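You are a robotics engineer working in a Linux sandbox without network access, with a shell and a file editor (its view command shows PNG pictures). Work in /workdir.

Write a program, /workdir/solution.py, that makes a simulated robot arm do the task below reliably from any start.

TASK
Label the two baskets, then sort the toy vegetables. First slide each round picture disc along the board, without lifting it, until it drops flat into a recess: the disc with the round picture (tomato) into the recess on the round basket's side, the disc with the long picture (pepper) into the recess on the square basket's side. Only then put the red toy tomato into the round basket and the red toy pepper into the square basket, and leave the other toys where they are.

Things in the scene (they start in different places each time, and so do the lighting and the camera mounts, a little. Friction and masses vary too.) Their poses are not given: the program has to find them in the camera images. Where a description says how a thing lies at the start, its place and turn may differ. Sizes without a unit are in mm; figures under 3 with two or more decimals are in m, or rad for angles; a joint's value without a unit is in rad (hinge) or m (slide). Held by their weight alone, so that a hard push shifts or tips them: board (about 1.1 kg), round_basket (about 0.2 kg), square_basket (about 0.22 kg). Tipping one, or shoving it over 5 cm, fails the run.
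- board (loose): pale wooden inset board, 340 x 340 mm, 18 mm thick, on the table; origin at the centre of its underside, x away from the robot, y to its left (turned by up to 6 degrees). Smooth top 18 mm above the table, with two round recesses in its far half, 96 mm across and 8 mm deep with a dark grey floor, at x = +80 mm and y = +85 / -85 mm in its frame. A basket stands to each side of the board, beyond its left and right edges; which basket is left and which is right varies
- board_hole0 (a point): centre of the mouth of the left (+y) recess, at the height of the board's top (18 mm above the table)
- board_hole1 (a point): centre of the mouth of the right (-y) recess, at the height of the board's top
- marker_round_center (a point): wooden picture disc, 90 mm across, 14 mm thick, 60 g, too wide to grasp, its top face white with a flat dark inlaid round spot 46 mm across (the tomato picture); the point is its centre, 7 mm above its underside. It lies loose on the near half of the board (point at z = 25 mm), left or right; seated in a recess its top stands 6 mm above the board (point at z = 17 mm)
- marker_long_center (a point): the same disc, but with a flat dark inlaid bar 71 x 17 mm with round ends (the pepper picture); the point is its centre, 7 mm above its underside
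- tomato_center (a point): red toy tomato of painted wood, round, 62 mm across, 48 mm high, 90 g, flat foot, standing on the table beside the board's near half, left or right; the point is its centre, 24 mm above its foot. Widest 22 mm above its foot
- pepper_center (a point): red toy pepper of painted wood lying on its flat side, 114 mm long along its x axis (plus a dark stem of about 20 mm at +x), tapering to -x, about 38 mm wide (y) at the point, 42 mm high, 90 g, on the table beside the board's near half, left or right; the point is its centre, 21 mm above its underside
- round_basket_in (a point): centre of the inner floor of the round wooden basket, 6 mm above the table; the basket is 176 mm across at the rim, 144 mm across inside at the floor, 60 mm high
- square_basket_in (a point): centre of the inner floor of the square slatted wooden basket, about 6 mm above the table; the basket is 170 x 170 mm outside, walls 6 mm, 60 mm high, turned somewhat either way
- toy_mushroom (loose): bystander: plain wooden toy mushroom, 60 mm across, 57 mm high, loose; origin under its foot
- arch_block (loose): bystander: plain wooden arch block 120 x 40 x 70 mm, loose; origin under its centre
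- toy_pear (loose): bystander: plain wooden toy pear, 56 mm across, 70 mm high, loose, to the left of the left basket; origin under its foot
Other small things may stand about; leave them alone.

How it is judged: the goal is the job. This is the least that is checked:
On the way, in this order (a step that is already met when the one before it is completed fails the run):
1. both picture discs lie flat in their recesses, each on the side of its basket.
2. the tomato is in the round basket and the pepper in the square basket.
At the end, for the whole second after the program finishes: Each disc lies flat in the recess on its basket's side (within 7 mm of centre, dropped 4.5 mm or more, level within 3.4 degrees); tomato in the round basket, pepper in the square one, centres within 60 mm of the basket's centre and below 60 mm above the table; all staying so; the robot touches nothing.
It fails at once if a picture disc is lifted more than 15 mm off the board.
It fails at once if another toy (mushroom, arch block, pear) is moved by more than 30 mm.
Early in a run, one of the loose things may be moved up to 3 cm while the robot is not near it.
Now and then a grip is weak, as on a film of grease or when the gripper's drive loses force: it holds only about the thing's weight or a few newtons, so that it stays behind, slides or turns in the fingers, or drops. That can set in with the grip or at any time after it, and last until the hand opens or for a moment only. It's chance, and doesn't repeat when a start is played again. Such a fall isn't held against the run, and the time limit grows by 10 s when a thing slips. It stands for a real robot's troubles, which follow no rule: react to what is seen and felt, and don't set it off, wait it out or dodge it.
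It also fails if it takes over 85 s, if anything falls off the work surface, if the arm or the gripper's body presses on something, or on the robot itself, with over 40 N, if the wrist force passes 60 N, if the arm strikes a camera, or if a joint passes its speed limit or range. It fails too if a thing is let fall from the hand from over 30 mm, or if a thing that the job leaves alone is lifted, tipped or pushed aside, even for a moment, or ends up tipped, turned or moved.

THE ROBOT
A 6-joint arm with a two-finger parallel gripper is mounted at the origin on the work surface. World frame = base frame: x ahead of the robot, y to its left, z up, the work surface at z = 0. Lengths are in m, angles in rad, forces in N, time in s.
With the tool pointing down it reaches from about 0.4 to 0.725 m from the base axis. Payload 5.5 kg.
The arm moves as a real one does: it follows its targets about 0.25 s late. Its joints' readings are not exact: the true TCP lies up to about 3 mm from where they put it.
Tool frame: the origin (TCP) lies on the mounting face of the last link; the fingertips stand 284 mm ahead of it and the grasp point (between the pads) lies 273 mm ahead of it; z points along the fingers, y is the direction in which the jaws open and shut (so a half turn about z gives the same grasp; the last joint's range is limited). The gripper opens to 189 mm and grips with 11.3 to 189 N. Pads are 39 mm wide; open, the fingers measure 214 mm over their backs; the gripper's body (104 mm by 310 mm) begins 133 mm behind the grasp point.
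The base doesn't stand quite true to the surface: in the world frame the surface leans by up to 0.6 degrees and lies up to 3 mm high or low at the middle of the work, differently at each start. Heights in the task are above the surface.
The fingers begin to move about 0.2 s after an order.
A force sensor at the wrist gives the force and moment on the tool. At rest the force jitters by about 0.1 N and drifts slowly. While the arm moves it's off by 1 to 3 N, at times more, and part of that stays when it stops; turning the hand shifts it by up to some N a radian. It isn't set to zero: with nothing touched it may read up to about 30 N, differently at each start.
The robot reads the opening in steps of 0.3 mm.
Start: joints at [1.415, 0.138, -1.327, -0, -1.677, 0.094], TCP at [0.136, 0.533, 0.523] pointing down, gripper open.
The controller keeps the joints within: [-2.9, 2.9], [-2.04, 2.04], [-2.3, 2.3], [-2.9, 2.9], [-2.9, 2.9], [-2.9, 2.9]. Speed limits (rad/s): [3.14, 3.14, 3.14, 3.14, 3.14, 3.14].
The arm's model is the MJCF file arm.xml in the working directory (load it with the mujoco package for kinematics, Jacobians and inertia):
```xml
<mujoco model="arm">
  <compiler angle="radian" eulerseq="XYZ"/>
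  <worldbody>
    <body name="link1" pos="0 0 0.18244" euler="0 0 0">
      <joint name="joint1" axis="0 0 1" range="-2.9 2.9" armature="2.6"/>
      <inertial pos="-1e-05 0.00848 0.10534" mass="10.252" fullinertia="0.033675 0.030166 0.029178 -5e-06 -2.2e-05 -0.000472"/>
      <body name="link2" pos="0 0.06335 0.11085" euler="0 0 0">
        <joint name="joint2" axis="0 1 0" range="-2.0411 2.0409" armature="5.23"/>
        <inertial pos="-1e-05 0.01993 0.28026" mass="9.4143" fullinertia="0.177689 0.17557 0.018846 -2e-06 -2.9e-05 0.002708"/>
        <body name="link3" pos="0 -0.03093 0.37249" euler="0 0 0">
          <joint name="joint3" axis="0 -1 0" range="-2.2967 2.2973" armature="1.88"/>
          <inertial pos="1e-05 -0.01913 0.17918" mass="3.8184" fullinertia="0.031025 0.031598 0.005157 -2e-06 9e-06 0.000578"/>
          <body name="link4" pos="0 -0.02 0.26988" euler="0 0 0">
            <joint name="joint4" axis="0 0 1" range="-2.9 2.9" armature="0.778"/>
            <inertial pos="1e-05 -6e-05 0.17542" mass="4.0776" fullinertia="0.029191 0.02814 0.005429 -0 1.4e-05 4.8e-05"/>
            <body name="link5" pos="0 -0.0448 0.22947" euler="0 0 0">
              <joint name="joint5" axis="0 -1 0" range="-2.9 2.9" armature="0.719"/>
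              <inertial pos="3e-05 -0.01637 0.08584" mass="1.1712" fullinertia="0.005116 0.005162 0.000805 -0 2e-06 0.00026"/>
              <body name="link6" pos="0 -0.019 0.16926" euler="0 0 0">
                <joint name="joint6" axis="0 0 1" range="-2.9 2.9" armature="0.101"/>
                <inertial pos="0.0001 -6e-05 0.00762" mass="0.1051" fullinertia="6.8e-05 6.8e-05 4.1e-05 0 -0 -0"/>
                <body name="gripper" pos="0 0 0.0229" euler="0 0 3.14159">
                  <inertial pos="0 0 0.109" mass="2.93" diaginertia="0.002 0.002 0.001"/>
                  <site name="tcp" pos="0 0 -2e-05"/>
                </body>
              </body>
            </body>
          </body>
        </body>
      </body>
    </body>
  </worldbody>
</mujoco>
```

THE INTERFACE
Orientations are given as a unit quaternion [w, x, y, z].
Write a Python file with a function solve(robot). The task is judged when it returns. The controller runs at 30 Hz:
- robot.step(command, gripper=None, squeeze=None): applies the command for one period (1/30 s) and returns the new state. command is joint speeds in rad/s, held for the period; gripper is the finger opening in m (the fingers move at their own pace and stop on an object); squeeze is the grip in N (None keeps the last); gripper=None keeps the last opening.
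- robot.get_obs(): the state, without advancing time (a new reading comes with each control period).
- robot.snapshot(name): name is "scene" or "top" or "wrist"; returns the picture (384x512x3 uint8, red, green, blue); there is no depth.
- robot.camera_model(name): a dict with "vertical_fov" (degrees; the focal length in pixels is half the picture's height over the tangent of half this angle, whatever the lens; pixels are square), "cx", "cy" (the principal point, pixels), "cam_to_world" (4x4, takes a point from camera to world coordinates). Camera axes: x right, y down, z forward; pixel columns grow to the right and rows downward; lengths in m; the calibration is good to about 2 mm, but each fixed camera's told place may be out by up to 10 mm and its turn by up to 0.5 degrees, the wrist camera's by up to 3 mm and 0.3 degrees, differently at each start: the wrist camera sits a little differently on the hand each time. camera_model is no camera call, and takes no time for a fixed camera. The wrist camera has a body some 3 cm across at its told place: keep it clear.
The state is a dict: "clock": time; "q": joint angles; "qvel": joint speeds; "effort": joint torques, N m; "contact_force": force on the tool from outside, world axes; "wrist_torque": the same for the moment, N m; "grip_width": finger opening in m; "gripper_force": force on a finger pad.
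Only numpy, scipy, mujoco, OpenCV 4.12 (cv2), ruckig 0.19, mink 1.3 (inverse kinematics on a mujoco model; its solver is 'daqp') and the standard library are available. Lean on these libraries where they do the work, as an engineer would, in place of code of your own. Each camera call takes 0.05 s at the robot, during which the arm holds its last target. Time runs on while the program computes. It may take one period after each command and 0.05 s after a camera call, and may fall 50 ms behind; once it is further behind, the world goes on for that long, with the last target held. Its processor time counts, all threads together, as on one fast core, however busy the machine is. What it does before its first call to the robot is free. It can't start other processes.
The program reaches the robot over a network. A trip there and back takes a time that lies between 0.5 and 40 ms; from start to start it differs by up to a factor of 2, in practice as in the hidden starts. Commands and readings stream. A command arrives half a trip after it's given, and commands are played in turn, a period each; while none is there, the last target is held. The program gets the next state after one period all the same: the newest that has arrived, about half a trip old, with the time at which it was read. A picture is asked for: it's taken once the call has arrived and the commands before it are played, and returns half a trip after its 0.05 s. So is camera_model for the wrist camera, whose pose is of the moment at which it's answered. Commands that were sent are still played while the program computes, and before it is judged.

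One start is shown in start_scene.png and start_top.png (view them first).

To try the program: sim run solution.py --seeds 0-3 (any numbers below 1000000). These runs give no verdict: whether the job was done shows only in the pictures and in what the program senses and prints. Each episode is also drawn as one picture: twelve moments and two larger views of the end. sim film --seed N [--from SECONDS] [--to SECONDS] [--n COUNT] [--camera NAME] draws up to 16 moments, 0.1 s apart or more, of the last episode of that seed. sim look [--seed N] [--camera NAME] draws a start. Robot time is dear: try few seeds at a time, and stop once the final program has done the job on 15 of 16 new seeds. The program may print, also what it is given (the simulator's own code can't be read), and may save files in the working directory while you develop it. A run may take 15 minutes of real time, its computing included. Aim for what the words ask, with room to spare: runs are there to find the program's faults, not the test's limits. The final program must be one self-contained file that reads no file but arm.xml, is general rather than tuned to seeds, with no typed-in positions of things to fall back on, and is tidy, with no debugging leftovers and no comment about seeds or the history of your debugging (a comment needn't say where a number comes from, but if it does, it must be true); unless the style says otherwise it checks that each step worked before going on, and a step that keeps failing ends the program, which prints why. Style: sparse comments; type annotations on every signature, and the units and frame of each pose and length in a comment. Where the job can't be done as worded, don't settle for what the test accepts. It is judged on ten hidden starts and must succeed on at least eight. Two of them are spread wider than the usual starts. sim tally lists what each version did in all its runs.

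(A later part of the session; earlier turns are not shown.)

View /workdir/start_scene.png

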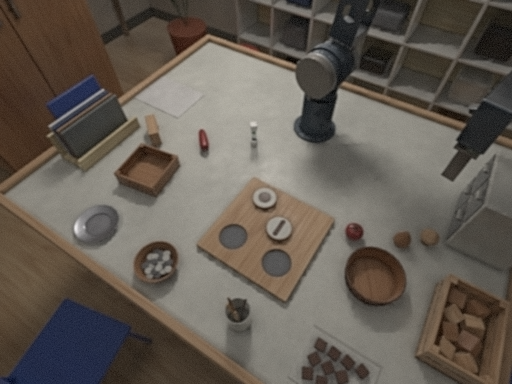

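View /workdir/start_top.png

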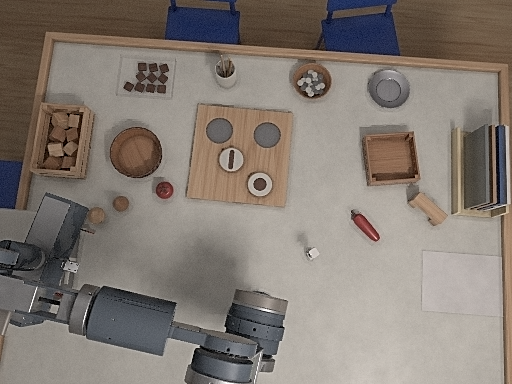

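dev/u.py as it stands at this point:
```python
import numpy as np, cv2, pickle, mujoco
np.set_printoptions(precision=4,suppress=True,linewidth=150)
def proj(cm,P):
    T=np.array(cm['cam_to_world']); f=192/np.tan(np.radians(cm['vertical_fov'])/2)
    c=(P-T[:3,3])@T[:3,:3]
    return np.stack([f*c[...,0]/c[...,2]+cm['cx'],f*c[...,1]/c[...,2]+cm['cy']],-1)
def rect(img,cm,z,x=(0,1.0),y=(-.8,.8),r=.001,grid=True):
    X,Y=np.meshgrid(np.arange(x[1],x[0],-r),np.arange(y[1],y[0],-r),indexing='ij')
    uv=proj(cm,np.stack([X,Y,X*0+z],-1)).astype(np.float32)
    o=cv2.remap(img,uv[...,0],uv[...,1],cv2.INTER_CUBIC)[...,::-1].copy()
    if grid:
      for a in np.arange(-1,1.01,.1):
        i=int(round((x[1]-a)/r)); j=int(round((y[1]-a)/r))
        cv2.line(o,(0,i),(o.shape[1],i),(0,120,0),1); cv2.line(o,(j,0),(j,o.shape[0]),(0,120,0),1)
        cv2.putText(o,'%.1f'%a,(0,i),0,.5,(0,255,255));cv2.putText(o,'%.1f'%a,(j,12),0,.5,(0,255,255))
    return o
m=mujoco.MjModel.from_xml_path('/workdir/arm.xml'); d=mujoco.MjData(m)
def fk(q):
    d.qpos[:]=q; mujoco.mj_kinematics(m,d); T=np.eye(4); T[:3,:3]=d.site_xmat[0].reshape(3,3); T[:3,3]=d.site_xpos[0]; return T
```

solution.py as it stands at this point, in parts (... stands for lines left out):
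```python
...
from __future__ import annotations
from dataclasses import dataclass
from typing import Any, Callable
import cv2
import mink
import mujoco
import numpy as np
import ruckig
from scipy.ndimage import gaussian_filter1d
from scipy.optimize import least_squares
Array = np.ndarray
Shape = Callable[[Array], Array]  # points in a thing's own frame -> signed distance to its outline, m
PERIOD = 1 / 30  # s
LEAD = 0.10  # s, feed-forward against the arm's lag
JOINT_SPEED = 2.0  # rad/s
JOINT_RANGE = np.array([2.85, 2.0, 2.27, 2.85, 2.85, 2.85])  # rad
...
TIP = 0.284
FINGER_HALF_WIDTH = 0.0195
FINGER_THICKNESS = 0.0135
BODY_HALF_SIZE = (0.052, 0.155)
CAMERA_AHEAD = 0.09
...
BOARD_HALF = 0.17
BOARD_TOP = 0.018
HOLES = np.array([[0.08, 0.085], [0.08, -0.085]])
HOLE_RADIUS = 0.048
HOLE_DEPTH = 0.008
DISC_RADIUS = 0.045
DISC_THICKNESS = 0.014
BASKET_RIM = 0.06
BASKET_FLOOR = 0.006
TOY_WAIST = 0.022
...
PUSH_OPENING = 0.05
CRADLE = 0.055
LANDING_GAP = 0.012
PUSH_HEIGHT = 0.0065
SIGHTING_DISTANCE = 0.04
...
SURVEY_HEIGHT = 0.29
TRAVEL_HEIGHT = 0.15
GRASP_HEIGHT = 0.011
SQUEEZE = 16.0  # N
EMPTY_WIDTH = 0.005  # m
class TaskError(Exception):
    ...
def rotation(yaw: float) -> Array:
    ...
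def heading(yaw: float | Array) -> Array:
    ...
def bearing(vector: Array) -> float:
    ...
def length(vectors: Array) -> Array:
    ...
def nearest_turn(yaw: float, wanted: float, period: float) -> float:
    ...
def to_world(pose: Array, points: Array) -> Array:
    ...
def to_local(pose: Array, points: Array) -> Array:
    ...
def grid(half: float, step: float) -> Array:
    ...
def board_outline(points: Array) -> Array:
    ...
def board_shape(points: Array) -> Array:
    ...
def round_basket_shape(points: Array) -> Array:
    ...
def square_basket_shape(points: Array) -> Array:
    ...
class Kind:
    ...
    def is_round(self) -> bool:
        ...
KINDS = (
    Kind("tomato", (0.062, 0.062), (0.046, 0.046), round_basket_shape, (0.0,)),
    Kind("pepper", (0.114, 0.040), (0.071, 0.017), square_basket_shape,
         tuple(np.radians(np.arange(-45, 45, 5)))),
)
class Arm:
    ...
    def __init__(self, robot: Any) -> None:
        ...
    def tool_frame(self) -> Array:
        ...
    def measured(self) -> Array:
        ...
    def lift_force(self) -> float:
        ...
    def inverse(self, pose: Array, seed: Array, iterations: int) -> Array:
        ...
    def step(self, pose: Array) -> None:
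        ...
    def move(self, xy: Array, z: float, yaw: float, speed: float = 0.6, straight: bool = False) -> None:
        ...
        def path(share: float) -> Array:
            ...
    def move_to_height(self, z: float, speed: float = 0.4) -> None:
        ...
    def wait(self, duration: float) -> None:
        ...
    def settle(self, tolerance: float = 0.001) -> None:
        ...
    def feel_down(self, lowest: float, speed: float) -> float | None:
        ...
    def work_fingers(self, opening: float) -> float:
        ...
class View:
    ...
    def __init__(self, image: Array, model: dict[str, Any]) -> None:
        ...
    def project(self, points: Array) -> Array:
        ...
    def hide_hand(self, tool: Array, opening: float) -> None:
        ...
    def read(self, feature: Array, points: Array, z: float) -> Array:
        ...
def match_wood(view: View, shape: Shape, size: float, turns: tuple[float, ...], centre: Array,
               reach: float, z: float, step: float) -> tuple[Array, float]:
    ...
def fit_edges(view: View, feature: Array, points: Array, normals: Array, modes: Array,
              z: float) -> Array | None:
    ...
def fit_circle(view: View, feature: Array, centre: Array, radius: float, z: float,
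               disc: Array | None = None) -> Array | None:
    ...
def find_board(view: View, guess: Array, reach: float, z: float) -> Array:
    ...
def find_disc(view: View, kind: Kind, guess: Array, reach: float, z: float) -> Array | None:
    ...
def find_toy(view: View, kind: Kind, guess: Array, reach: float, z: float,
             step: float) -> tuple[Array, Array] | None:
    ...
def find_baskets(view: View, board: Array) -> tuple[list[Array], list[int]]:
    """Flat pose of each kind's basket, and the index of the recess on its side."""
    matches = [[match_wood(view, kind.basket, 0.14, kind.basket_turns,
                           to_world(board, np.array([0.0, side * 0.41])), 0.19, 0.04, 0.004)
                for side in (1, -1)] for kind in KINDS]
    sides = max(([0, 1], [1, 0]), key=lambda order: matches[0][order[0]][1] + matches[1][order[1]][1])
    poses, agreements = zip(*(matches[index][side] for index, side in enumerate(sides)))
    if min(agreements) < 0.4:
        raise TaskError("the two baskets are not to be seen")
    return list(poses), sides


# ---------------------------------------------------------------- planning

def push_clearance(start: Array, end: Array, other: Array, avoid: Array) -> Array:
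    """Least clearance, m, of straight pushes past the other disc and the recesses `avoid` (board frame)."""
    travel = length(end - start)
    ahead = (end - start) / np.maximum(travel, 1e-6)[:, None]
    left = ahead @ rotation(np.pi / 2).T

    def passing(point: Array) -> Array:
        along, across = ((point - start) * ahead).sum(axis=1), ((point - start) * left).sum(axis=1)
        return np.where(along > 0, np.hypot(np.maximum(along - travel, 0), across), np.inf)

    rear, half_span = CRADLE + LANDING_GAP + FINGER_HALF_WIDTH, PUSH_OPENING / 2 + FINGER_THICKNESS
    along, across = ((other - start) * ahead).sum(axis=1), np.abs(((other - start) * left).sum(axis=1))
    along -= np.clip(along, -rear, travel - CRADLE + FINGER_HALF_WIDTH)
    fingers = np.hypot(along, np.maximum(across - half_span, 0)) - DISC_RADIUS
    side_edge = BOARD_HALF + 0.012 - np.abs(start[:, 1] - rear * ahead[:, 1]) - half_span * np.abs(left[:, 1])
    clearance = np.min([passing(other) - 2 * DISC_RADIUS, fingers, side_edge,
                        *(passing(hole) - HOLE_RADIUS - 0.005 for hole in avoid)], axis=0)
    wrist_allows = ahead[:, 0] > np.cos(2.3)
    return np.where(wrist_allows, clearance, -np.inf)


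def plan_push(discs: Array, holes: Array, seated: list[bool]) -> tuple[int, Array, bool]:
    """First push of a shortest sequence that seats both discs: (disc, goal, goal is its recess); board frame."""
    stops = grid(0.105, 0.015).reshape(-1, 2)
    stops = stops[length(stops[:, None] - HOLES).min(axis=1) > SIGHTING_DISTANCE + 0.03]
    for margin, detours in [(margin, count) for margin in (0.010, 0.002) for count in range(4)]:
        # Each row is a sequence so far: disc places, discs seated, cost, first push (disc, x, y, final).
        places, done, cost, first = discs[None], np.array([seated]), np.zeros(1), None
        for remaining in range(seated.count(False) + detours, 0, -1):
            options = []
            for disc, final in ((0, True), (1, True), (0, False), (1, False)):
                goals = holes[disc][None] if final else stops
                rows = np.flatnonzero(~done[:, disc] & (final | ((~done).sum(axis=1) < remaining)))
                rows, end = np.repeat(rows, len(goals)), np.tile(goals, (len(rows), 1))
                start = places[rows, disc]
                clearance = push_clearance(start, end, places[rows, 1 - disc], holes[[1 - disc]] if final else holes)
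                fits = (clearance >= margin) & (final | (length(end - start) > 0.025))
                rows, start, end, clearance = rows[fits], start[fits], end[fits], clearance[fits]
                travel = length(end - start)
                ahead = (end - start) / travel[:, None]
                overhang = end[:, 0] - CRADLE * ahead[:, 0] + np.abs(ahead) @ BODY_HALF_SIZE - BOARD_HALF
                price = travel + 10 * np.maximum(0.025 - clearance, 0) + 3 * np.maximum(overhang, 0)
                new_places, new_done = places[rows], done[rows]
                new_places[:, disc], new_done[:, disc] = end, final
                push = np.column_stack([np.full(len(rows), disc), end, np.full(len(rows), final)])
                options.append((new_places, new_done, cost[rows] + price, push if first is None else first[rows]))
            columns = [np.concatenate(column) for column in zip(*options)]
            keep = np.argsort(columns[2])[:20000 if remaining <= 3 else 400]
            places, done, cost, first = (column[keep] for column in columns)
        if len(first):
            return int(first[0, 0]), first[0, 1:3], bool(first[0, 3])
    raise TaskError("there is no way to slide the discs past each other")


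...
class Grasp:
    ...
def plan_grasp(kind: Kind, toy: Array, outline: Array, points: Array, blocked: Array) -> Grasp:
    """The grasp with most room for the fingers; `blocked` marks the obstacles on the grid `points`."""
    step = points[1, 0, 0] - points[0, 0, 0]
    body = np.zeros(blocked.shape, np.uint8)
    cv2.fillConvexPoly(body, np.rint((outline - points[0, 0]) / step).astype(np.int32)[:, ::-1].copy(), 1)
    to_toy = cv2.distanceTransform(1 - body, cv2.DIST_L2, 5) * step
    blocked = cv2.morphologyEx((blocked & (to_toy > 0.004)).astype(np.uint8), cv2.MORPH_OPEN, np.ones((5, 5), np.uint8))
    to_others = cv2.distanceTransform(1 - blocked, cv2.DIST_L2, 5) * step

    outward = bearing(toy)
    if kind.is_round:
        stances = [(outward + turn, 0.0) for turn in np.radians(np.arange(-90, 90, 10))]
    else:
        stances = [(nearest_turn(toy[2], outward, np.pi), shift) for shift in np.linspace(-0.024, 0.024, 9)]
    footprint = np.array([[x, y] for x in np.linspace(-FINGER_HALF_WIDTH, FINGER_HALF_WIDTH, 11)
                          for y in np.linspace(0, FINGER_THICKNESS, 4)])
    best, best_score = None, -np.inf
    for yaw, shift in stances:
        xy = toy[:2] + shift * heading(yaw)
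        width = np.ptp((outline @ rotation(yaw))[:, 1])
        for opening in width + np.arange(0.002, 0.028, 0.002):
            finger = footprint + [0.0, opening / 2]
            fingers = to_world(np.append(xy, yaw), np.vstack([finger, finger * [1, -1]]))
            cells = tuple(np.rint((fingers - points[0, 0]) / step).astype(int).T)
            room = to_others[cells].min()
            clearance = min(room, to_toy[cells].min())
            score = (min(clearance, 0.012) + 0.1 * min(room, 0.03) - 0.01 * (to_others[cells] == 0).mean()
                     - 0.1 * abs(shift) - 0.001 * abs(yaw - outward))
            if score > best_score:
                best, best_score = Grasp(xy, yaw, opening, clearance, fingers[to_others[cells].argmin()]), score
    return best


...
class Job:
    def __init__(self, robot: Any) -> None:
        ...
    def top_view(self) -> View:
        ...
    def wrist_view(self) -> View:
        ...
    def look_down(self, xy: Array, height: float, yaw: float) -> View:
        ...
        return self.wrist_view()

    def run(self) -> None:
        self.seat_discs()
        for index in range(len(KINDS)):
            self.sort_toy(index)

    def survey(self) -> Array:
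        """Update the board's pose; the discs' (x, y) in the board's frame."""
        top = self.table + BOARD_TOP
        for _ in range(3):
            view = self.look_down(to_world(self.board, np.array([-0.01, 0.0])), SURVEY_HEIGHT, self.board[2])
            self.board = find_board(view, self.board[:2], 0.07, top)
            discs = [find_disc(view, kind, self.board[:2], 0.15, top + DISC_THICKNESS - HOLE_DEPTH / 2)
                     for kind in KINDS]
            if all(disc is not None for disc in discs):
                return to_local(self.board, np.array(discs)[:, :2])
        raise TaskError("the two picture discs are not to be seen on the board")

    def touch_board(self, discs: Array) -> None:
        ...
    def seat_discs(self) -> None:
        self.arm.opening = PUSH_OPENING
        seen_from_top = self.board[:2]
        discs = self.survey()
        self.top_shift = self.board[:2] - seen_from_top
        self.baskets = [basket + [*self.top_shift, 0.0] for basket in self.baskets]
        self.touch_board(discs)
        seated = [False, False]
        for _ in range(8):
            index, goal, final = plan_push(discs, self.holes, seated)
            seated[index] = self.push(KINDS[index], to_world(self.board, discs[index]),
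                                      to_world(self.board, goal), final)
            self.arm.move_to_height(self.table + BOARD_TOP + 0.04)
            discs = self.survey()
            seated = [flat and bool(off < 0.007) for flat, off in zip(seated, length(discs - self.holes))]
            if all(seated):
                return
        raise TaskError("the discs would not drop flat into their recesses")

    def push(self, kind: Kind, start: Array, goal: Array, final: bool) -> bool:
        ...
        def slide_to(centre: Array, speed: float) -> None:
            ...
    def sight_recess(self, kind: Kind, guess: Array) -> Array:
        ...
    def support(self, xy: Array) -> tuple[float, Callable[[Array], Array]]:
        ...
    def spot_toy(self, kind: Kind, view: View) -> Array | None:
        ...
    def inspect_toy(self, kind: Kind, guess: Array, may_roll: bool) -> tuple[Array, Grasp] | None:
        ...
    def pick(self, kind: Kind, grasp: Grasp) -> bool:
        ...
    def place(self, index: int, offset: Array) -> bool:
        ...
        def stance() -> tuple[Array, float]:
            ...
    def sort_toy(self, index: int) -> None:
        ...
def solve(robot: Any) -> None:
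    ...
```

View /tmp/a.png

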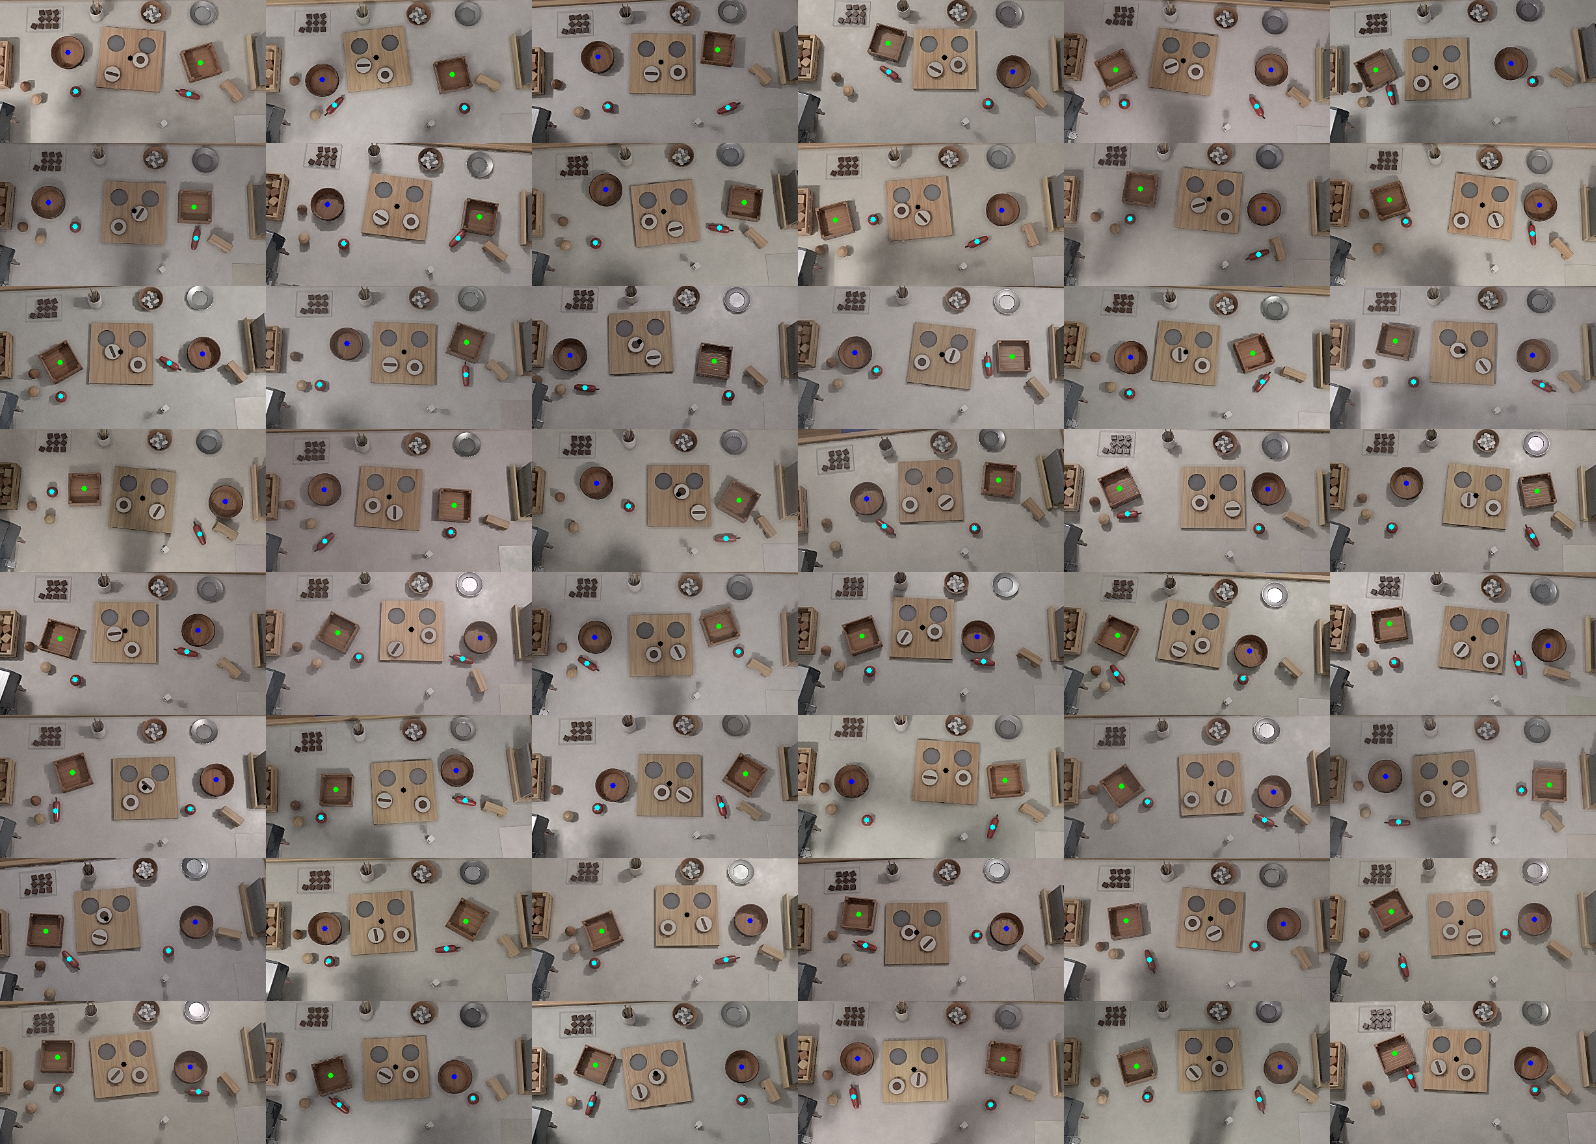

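```bash
cd /workdir/dev; cat > t2.py <<'E'
import sys,time;sys.path.insert(0,'/workdir')
from u import *
import solution as s
S,L=pickle.load(open('p1.pkl','rb'))
ims=[]
for i in (1,2,3,4,9,13,5,6,7,8):
    n,im,cm,o,p=S[i];v=s.View(im,cm);v.hide_hand(fk(o['q']),o['grip_width'])
    if i in(1,2,3,4,9,13):
        print(i,s.find_board(v,np.array([.58,0]),.07,.0194),[s.find_disc(v,k,np.array([.58,0]),.15,.0334) for k in s.KINDS],s.fit_circle(v,-v.warmth,np.array([.667,.067]),.048,.0154),s.fit_circle(v,-v.warmth,np.array([.652,-.1]),.048,.0154,np.array([.565,-.065])))
    if i==5: print(s.find_toy(v,s.KINDS[0],p[:2],.25,.022,.001)[0])
    if i==8: print(s.find_toy(v,s.KINDS[1],p[:2],.25,.022,.001)[0])
    if i in(6,7):k=s.KINDS[i-6];print(s.match_wood(v,k.basket,.14,k.basket_turns,p[:2]+[.07,0],.07,.06,.002))
    if i in (1,9,5,6,7,8):
        x=im[...,::-1].copy()//2;x[v.wood>0,1]+=100;x[v.red>0,2]=255;x[v.visible==0,0]=200;ims.append(x)
for k in (0,33,29):
    im=cv2.imread(f'tops/{k}.png');v=s.View(im[...,::-1],S[0][2]);x=im//2;x[v.wood>0,1]+=100;x[v.red>0,2]=255;ims.append(x)
cv2.imwrite('/tmp/a.png',np.vstack([np.hstack(ims[i:i+3]) for i in (0,3,6)]))
lay=pickle.load(open('lay.pkl','rb'));rng=np.random.default_rng(0)
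res=[]
for j in range(200):
    if j<48: d=lay[j].copy()
    else:
        while 1:
            d=np.c_[rng.uniform(-.115,.025,2),rng.uniform(-.115,.115,2)]
            if s.length(d[0]-d[1])>.098 and s.length(d[:,None]-s.HOLES).min()>.075:break
    for H in (s.HOLES,s.HOLES[::-1]):
        x=d.copy();se=[False,False];n=0;tm=0
        try:
            while not all(se) and n<9:
                t=time.process_time();i,g,f=s.plan_push(x,H,se);tm=max(tm,time.process_time()-t);x[i]=g+(0 if f else rng.normal(0,.002,2));se[i]=f;n+=1
        except s.TaskError: n=-1;print(j,d.ravel(),H[0])
        res.append((n,tm))
res=np.array(res);print(np.unique(res[:96,0],return_counts=True),np.unique(res[96:,0],return_counts=True),res[:,1].max())
E
python t2.py
```

View /tmp/a.png

```text
1 [ 0.5806 -0.0102 -0.0966] [array([ 0.5677, -0.0634,  0.0426]), array([0.4927, 0.0882, 0.0431])] [0.6681 0.0672 0.0453] [ 0.6515 -0.102   0.0449]
2 [ 0.5808 -0.0101 -0.0998] [array([ 0.5674, -0.0639,  0.0422]), array([0.4945, 0.087 , 0.0424])] [0.6684 0.0665 0.046 ] [ 0.6517 -0.1026  0.0453]
3 [ 0.5817 -0.0135 -0.096 ] [array([ 0.5693, -0.0678,  0.0426]), array([0.4942, 0.0844, 0.0424])] [0.6698 0.0632 0.0453] None
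4 [ 0.5837 -0.0098 -0.0982] [array([ 0.5705, -0.0624,  0.0423]), None] [0.6718 0.069  0.0452] [ 0.6549 -0.1012  0.0457]
9 [ 0.58   -0.012  -0.0698] [array([ 0.5675, -0.0644,  0.0419]), array([0.4926, 0.0875, 0.0441])] [0.6703 0.0671 0.0472] [ 0.6516 -0.1036  0.0459]
13 [ 0.5806 -0.0104 -0.098 ] [array([ 0.5681, -0.0647,  0.0428]), array([0.493 , 0.0876, 0.0438])] [0.6694 0.0674 0.0463] [ 0.6512 -0.1029  0.0454]
[ 0.4093  0.2919 -1.0939]
(array([0.61 , 0.322, 0.   ]), 0.9862063187754294)
(array([ 0.55  , -0.384 ,  0.2618]), 0.9806781948828287)
[ 0.3778 -0.3139  1.2463]
31 [-0.0812 -0.0951 -0.0469  0.1052] [0.08  0.085]
48 [-0.0089  0.0987 -0.0432 -0.0998] [ 0.08  -0.085]
60 [ 0.0225 -0.0175  0.0031  0.1103] [0.08  0.085]
66 [-0.1125 -0.071  -0.0338  0.1094] [0.08  0.085]
76 [-0.0614  0.1117 -0.0358 -0.0166] [ 0.08  -0.085]
79 [-0.0346 -0.1118 -0.095  -0.0152] [0.08  0.085]
83 [-0.0706 -0.0539  0.0096 -0.1136] [0.08  0.085]
83 [-0.0706 -0.0539  0.0096 -0.1136] [ 0.08  -0.085]
85 [-0.092  -0.0332 -0.0185  0.0955] [0.08  0.085]
86 [-0.0098  0.1007 -0.0767 -0.1092] [ 0.08  -0.085]
98 [ 0.0033 -0.0794 -0.0699  0.1131] [0.08  0.085]
103 [-0.0096  0.0791 -0.0456 -0.1141] [ 0.08  -0.085]
106 [-0.008  -0.1094 -0.081   0.0364] [0.08  0.085]
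111 [-0.0161  0.0616 -0.0197 -0.0967] [ 0.08  -0.085]
114 [-0.021  -0.1044 -0.0631  0.1068] [0.08  0.085]
119 [-0.0216  0.0145 -0.0134 -0.0988] [ 0.08  -0.085]
120 [ 0.0034  0.1016 -0.0778 -0.0893] [ 0.08  -0.085]
131 [-0.0633 -0.1146  0.0036  0.0897] [0.08  0.085]
133 [ 0.0079  0.0247 -0.0229 -0.1077] [ 0.08  -0.085]
140 [-0.0333  0.1142 -0.1006  0.0355] [ 0.08  -0.085]
145 [-0.0568  0.1146 -0.007  -0.0969] [ 0.08  -0.085]
147 [ 0.0136 -0.0384 -0.0153  0.0988] [0.08  0.085]
150 [-0.0934 -0.1028 -0.0704  0.1142] [0.08  0.085]
153 [-0.0336  0.1081 -0.0868 -0.0469] [ 0.08  -0.085]
157 [-0.0065  0.0954 -0.0725 -0.0716] [ 0.08  -0.085]
168 [-0.0643 -0.1082 -0.0416  0.1033] [0.08  0.085]
180 [-0.0054 -0.0972 -0.0349  0.1097] [0.08  0.085]
183 [-0.0868 -0.1134 -0.0627  0.0949] [0.08  0.085]
186 [-0.0687  0.0067 -0.0299  0.1051] [0.08  0.085]
187 [ 0.0068 -0.106  -0.1012  0.0768] [0.08  0.085]
190 [-0.084   0.056   0.001   0.1091] [0.08  0.085]
196 [-0.1012 -0.1131  0.0129 -0.0343] [0.08  0.085]
(array([-1.,  2.,  3.,  4.,  5.]), array([ 1, 54, 28, 11,  2])) (array([-1.,  2.,  3.,  4.,  5.,  6.,  7.]), array([ 31, 154,  80,  30,   6,   2,   1])) 0.15958386199999985
```

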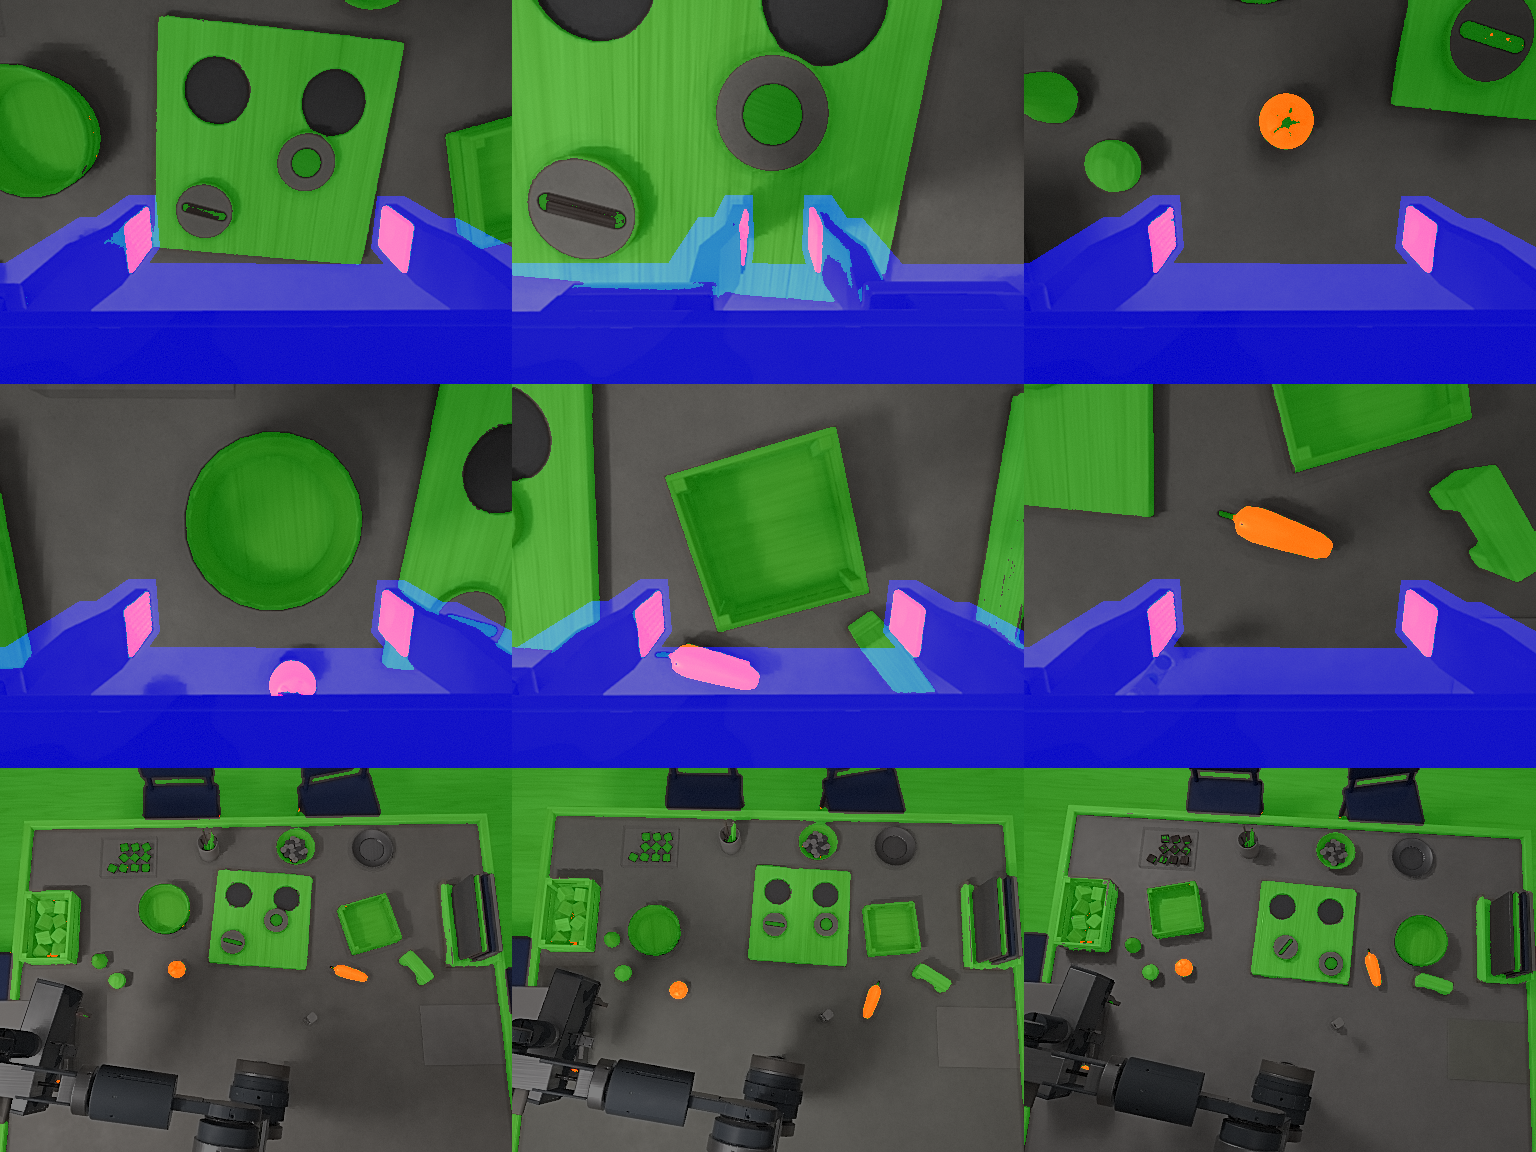

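```bash
cd /workdir; python - <<'E'
s=open('solution.py').read()
def rep(a,b):
    global s
    assert s.count(a)==1,a
    s=s.replace(a,b)
rep('''def push_clearance(start: Array, end: Array, other: Array, avoid: Array) -> Array:
    """Least clearance, m, of straight pushes past the other disc and the recesses `avoid` (board frame)."""
''','''def distance_field(points: Array, blocked: Array) -> Shape:
    """Distance, m, from any (x, y) to the nearest of the grid `points` that is `blocked`."""
    step = points[1, 0, 0] - points[0, 0, 0]
    distances = cv2.distanceTransform((~blocked).astype(np.uint8), cv2.DIST_L2, 5) * step

    def distance(xy: Array) -> Array:
        cells = np.clip(np.rint((xy - points[0, 0]) / step).astype(int), 0, len(points) - 1)
        return distances[cells[..., 0], cells[..., 1]]

    return distance


def despeckle(mask: Array, size: int) -> Array:
    return cv2.morphologyEx(mask.astype(np.uint8), cv2.MORPH_OPEN, np.ones((size, size), np.uint8)) > 0


def push_clearance(start: Array, end: Array, other: Array, avoid: Array, surroundings: Shape) -> Array:
    """Least clearance, m, of straight pushes past the other disc and the recesses `avoid` (board frame)."""
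''')
rep('''    side_edge = BOARD_HALF + 0.012 - np.abs(start[:, 1] - rear * ahead[:, 1]) - half_span * np.abs(left[:, 1])
    clearance = np.min([passing(other) - 2 * DISC_RADIUS, fingers, side_edge,
''','''    landing = [surroundings(start - rear * ahead + side * half_span * left) - 0.005 for side in (-1, 0, 1)]
    clearance = np.min([passing(other) - 2 * DISC_RADIUS, fingers, *landing,
''')
rep("seated: list[bool]) -> tuple[int, Array, bool]:","seated: list[bool], surroundings: Shape) -> tuple[int, Array, bool]:")
rep("stops = grid(0.105, 0.015)","stops = grid(0.12, 0.015)")
rep("(0.010, 0.002)","(0.006, 0.002)")
rep('''                clearance = push_clearance(start, end, places[rows, 1 - disc], holes[[1 - disc]] if final else holes)
                fits = (clearance >= margin) & (final | (length(end - start) > 0.025))
''','''                avoid = holes[[1 - disc]] if final else holes
                clearance = push_clearance(start, end, places[rows, 1 - disc], avoid, surroundings)
                needed = margin if first is None else margin + 0.005
                fits = (clearance >= needed) & (final | (length(end - start) > 0.025))
''')
rep('''    to_toy = cv2.distanceTransform(1 - body, cv2.DIST_L2, 5) * step
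    blocked = cv2.morphologyEx((blocked & (to_toy > 0.004)).astype(np.uint8), cv2.MORPH_OPEN, np.ones((5, 5), np.uint8))
    to_others = cv2.distanceTransform(1 - blocked, cv2.DIST_L2, 5) * step
''','''    to_toy = distance_field(points, body > 0)
    to_others = distance_field(points, despeckle(blocked & (to_toy(points) > 0.004), 9))
''')
rep('''            cells = tuple(np.rint((fingers - points[0, 0]) / step).astype(int).T)
            room = to_others[cells].min()
            clearance = min(room, to_toy[cells].min())
            score = (min(clearance, 0.012) + 0.1 * min(room, 0.03) - 0.01 * (to_others[cells] == 0).mean()
''','''            room = to_others(fingers)
            clearance = min(room.min(), to_toy(fingers).min())
            score = (min(clearance, 0.012) + 0.1 * min(room.min(), 0.03) - 0.01 * (room == 0).mean()
''')
rep("fingers[to_others[cells].argmin()]","fingers[room.argmin()]")
rep('''            blocked &= ~(view.read(cv2.dilate(view.red, np.ones((7, 7))), points, floor + 0.04) > 0) | \\
                (length(points - toy[:2]) > kind.size[0] / 2 + 0.008)
''','')
rep('''    def survey(self) -> Array:
        """Update the board's pose; the discs' (x, y) in the board's frame."""''','''    def survey(self) -> tuple[Array, Shape]:
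        """Update the board's pose; the discs' (x, y) and the distance to things around, in the board's frame."""''')
rep('''                return to_local(self.board, np.array(discs)[:, :2])
''','''                points = grid(0.3, 0.003)
                things = view.read(view.wood, to_world(self.board, points), top + 0.012) > 0
                surroundings = distance_field(points, despeckle(things & (board_outline(points) > 0.006), 2))
                return to_local(self.board, np.array(discs)[:, :2]), surroundings
''')
s=s.replace("discs = self.survey()","discs, surroundings = self.survey()")
rep("plan_push(discs, self.holes, seated)","plan_push(discs, self.holes, seated, surroundings)")
rep("0.19, 0.04, 0.004)","0.19, BASKET_RIM, 0.004)")
open('solution.py','w').write(s)
E
cat > dev/trace.py <<'E'

# ---- development tracing (appended to a copy of the solution)
import pickle as _pk, os as _os, functools as _ft
_R={'snaps':[],'log':[]}; _J={}
def _fmt(x):
    if isinstance(x,np.ndarray): return str(np.round(x,4).tolist()) if x.size<9 else '..'
    if isinstance(x,(float,np.floating)): return '%.4f'%x
    if isinstance(x,Kind): return x.name
    if isinstance(x,Grasp): return 'G(xy=%s yaw=%.2f open=%.4f clr=%.4f)'%(_fmt(x.xy),x.yaw,x.opening,x.clearance)
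    if isinstance(x,(tuple,list)): return '('+','.join(map(_fmt,x))+')'
    if isinstance(x,(bool,int,np.bool_)) or x is None: return str(x)
    return ''
def _tr(f,args=True,extra=None):
    @_ft.wraps(f)
    def g(*a,**k):
        r=f(*a,**k); A=_J.get('arm')
        _R.setdefault('txt',[]).append('%5.1f %s %s -> %s %s'%(A.state['clock'] if A else 0,f.__name__,_fmt(a) if args else '',_fmt(r),extra(a[0]) if extra else '')); return r
    return g
_i=Arm.__init__
def _init(s,r): _i(s,r); _J['arm']=s
Arm.__init__=_init
_s=Arm.step
def _step(s,p):
    _s(s,p); _R['log'].append(np.r_[s.state['clock'],p,s.state['q'],s.state['contact_force'],s.state['grip_width'],s.state['gripper_force']])
Arm.step=_step
_v=View.__init__
def _vi(s,im,m):
    _v(s,im,m); _R['snaps'].append((im,m,dict(_J['arm'].state)))
View.__init__=_vi
for _n in 'find_disc plan_push find_board plan_grasp match_wood'.split(): globals()[_n]=_tr(globals()[_n],False)
for _n in 'push inspect_toy pick place'.split(): setattr(Job,_n,_tr(getattr(Job,_n)))
Job.sight_recess=_tr(Job.sight_recess,True,lambda j:_fmt(j.camera_shift))
for _n in 'feel_down work_fingers'.split(): setattr(Arm,_n,_tr(getattr(Arm,_n)))
_solve=solve
def solve(robot):
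    try: _solve(robot)
    finally:
        n=len(_os.listdir('dev/runs'))
        import hashlib
        n='%03d_%s'%(n,hashlib.md5(_R['snaps'][0][0].tobytes()).hexdigest()[:4])
        _pk.dump(_R,open('dev/runs/%s.pkl'%n,'wb')); print('record',n)
        if VERBOSE: print('\n'.join(_R['txt']))
E
mkdir -p dev/runs; cat > dev/run.sh <<'E'
cd /workdir; (cat solution.py; echo "VERBOSE=${2:-1}"; cat dev/trace.py) > dev/traced.py; sim run dev/traced.py --seeds $1
E
cd dev; sed -i 's/s.plan_push(x,H,se)/s.plan_push(x,H,se,lambda p:.225-np.abs(p[...,1]))/' t2.py; python t2.py | tail -8; bash run.sh 0
```

```text
4 [ 0.5837 -0.0098 -0.0982] [array([ 0.5705, -0.0624,  0.0423]), None] [0.6718 0.069  0.0452] [ 0.6549 -0.1012  0.0457]
9 [ 0.58   -0.012  -0.0698] [array([ 0.5675, -0.0644,  0.0419]), array([0.4926, 0.0875, 0.0441])] [0.6703 0.0671 0.0472] [ 0.6516 -0.1036  0.0459]
13 [ 0.5806 -0.0104 -0.098 ] [array([ 0.5681, -0.0647,  0.0428]), array([0.493 , 0.0876, 0.0438])] [0.6694 0.0674 0.0463] [ 0.6512 -0.1029  0.0454]
[ 0.4093  0.2919 -1.0939]
(array([0.61 , 0.322, 0.   ]), 0.9862063187754294)
(array([ 0.55  , -0.384 ,  0.2618]), 0.9806781948828287)
[ 0.3778 -0.3139  1.2463]
(array([2., 3.]), array([85, 11])) (array([2., 3., 4.]), array([237,  63,   4])) 0.023417569999999888
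seed 0: ran (61.09 s, 0.55 s of it while the program computed)
  peaks (forces smoothed over 0.04 s; joint_speed as a share of its limit): {'wrist_N': 9.35, 'joint_speed': 0.61}
  printed:
    The tomato disc is not flat in its recess yet.
    The pepper disc is not flat in its recess yet.
    The pepper disc is not flat in its recess yet.
    The pepper disc is not flat in its recess yet.
    The pepper disc is not flat in its recess yet.
    The pepper disc is not flat in its recess yet.
    The pepper disc is not flat in its recess yet.
    The pepper disc is not flat in its recess yet.
    Stopped: the discs would not drop flat into their recesses.
    record 000_a437
      0.0 match_wood  -> ([0.588, -0.012, -0.1047],0.8443) 
      0.0 find_board  -> [0.588, -0.012, -0.1047] 
      0.0 match_wood  -> ([0.6229, 0.3198, 0.0],0.9219) 
      0.0 match_wood  -> ([0.5491, -0.3878, 0.0],0.4527) 
      0.0 match_wood  -> ([0.6189, 0.3198, 0.0],0.6744) 
      0.0 match_wood  -> ([0.5491, -0.3838, 0.2618],0.7647) 
      2.4 match_wood  -> ([0.58, -0.008, -0.1047],0.8784) 
      2.4 find_board  -> [0.5805, -0.0099, -0.0964] 
      2.4 find_disc  -> [0.5672, -0.0639, 0.043] 
      2.4 find_disc  -> [0.4917, 0.0896, 0.0434] 
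      5.8 feel_down (,0.0080,0.0070) -> 0.0198 
      6.4 plan_push  -> (0,[0.08, 0.085],True) 
      8.2 find_disc  -> [0.5687, -0.0674, 0.0428] 
     10.7 find_disc  -> [0.6431, 0.0322, 0.0427] 
     10.7 sight_recess (,tomato,[0.6683, 0.067]) -> [0.6698, 0.0672] [0.0024, 0.0008]
     12.6 find_disc  -> [0.6687, 0.0663, 0.0446] 
     12.6 push (,tomato,[0.5672, -0.0639],[0.6683, 0.067],True) -> False 
     14.7 match_wood  -> ([0.5805, -0.0099, -0.1047],0.9066) 
     14.7 find_board  -> [0.5826, -0.0093, -0.0963] 
     14.7 find_disc  -> [0.6682, 0.0666, 0.0437] 
     14.7 find_disc  -> [0.4938, 0.0896, 0.043] 
     14.7 plan_push  -> (1,[0.08, -0.085],True) 
     16.6 find_disc  -> [0.4948, 0.0871, 0.0419] 
     19.6 find_disc  -> [0.6292, -0.07, 0.0417] 
     19.6 sight_recess (,pepper,[0.6541, -0.1016]) -> [0.6538, -0.1029] [0.0019, -0.0002]
     21.5 find_disc  -> [0.6536, -0.1029, 0.0441] 
     21.5 push (,pepper,[0.4938, 0.0896],[0.6541, -0.1016],True) -> False 
     23.6 match_wood  -> ([0.5786, -0.0093, -0.1047],0.9054) 
     23.6 find_board  -> [0.5821, -0.0101, -0.095] 
     23.6 find_disc  -> [0.6675, 0.0661, 0.0437] 
     23.6 find_disc  -> [0.6517, -0.1, 0.0432] 
     23.6 plan_push  -> (1,[0.08, -0.085],True) 
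     25.5 find_disc  -> [0.6549, -0.1036, 0.0422] 
     27.6 find_disc  -> [0.654, -0.1035, 0.0436] 
     27.6 push (,pepper,[0.6517, -0.1],[0.6536, -0.1023],True) -> False 
     29.6 match_wood  -> ([0.5821, -0.0101, -0.1047],0.9221) 
     29.6 find_board  -> [0.5821, -0.0101, -0.0921] 
     29.6 find_disc  -> [0.6675, 0.0661, 0.0438] 
     29.6 find_disc  -> [0.6517, -0.1, 0.0433] 
     29.6 plan_push  -> (1,[0.08, -0.085],True) 
     31.4 find_disc  -> [0.6548, -0.1036, 0.0423] 
     33.5 find_disc  -> [0.6535, -0.1028, 0.0442] 
     33.5 push (,pepper,[0.6517, -0.1],[0.654, -0.1021],True) -> False 
     35.6 match_wood  -> ([0.5821, -0.0101, -0.1047],0.9221) 
     35.6 find_board  -> [0.5824, -0.0102, -0.0937] 
     35.6 find_disc  -> [0.6676, 0.066, 0.0437] 
     35.6 find_disc  -> [0.6515, -0.0998, 0.0435] 
     35.6 plan_push  -> (1,[0.08, -0.085],True) 
     37.4 find_disc  -> [0.6542, -0.1029, 0.043] 
     39.5 find_disc  -> [0.6543, -0.1034, 0.0436] 
     39.5 push (,pepper,[0.6515, -0.0998],[0.6541, -0.1023],True) -> False 
     41.5 match_wood  -> ([0.5824, -0.0102, -0.1047],0.9218) 
     41.5 find_board  -> [0.5821, -0.0101, -0.0932] 
     41.5 find_disc  -> [0.6676, 0.0661, 0.0437] 
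     41.5 find_disc  -> [0.6517, -0.1, 0.0432] 
     41.5 plan_push  -> (1,[0.08, -0.085],True) 
     43.3 find_disc  -> [0.6542, -0.103, 0.0429] 
     45.5 find_disc  -> [0.6541, -0.1034, 0.0437] 
     45.5 push (,pepper,[0.6517, -0.1],[0.6538, -0.1022],True) -> False 
     47.5 match_wood  -> ([0.5821, -0.0101, -0.1047],0.9217) 
     47.5 find_board  -> [0.5822, -0.0103, -0.0938] 
     47.5 find_disc  -> [0.6677, 0.066, 0.0437] 
     47.5 find_disc  -> [0.6518, -0.1, 0.0432] 
     47.5 plan_push  -> (1,[0.08, -0.085],True) 
     49.4 find_disc  -> [0.6542, -0.103, 0.043] 
     51.6 find_disc  -> [0.6541, -0.1037, 0.0435] 
     51.6 push (,pepper,[0.6518, -0.1],[0.6539, -0.1024],True) -> False 
     53.6 match_wood  -> ([0.5822, -0.0103, -0.1047],0.9221) 
     53.6 find_board  -> [0.5821, -0.01, -0.0931] 
     53.6 find_disc  -> [0.6675, 0.0661, 0.0438] 
     53.6 find_disc  -> [0.6521, -0.1003, 0.0429] 
     53.6 plan_push  -> (1,[0.08, -0.085],True) 
     55.5 find_disc  -> [0.655, -0.1034, 0.0423] 
     57.6 find_disc  -> [0.6537, -0.103, 0.0441] 
     57.6 push (,pepper,[0.6521, -0.1003],[0.6538, -0.1021],True) -> False 
     59.6 match_wood  -> ([0.5821, -0.01, -0.1047],0.9214) 
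     59.6 find_board  -> [0.5824, -0.0104, -0.0918] 
     59.6 find_disc  -> [0.6677, 0.0661, 0.0437] 
     59.6 find_disc  -> [0.6518, -0.1, 0.0433] 
seed 0 drawn, picture: /workdir/pics/film_3_0.png
1 run
```

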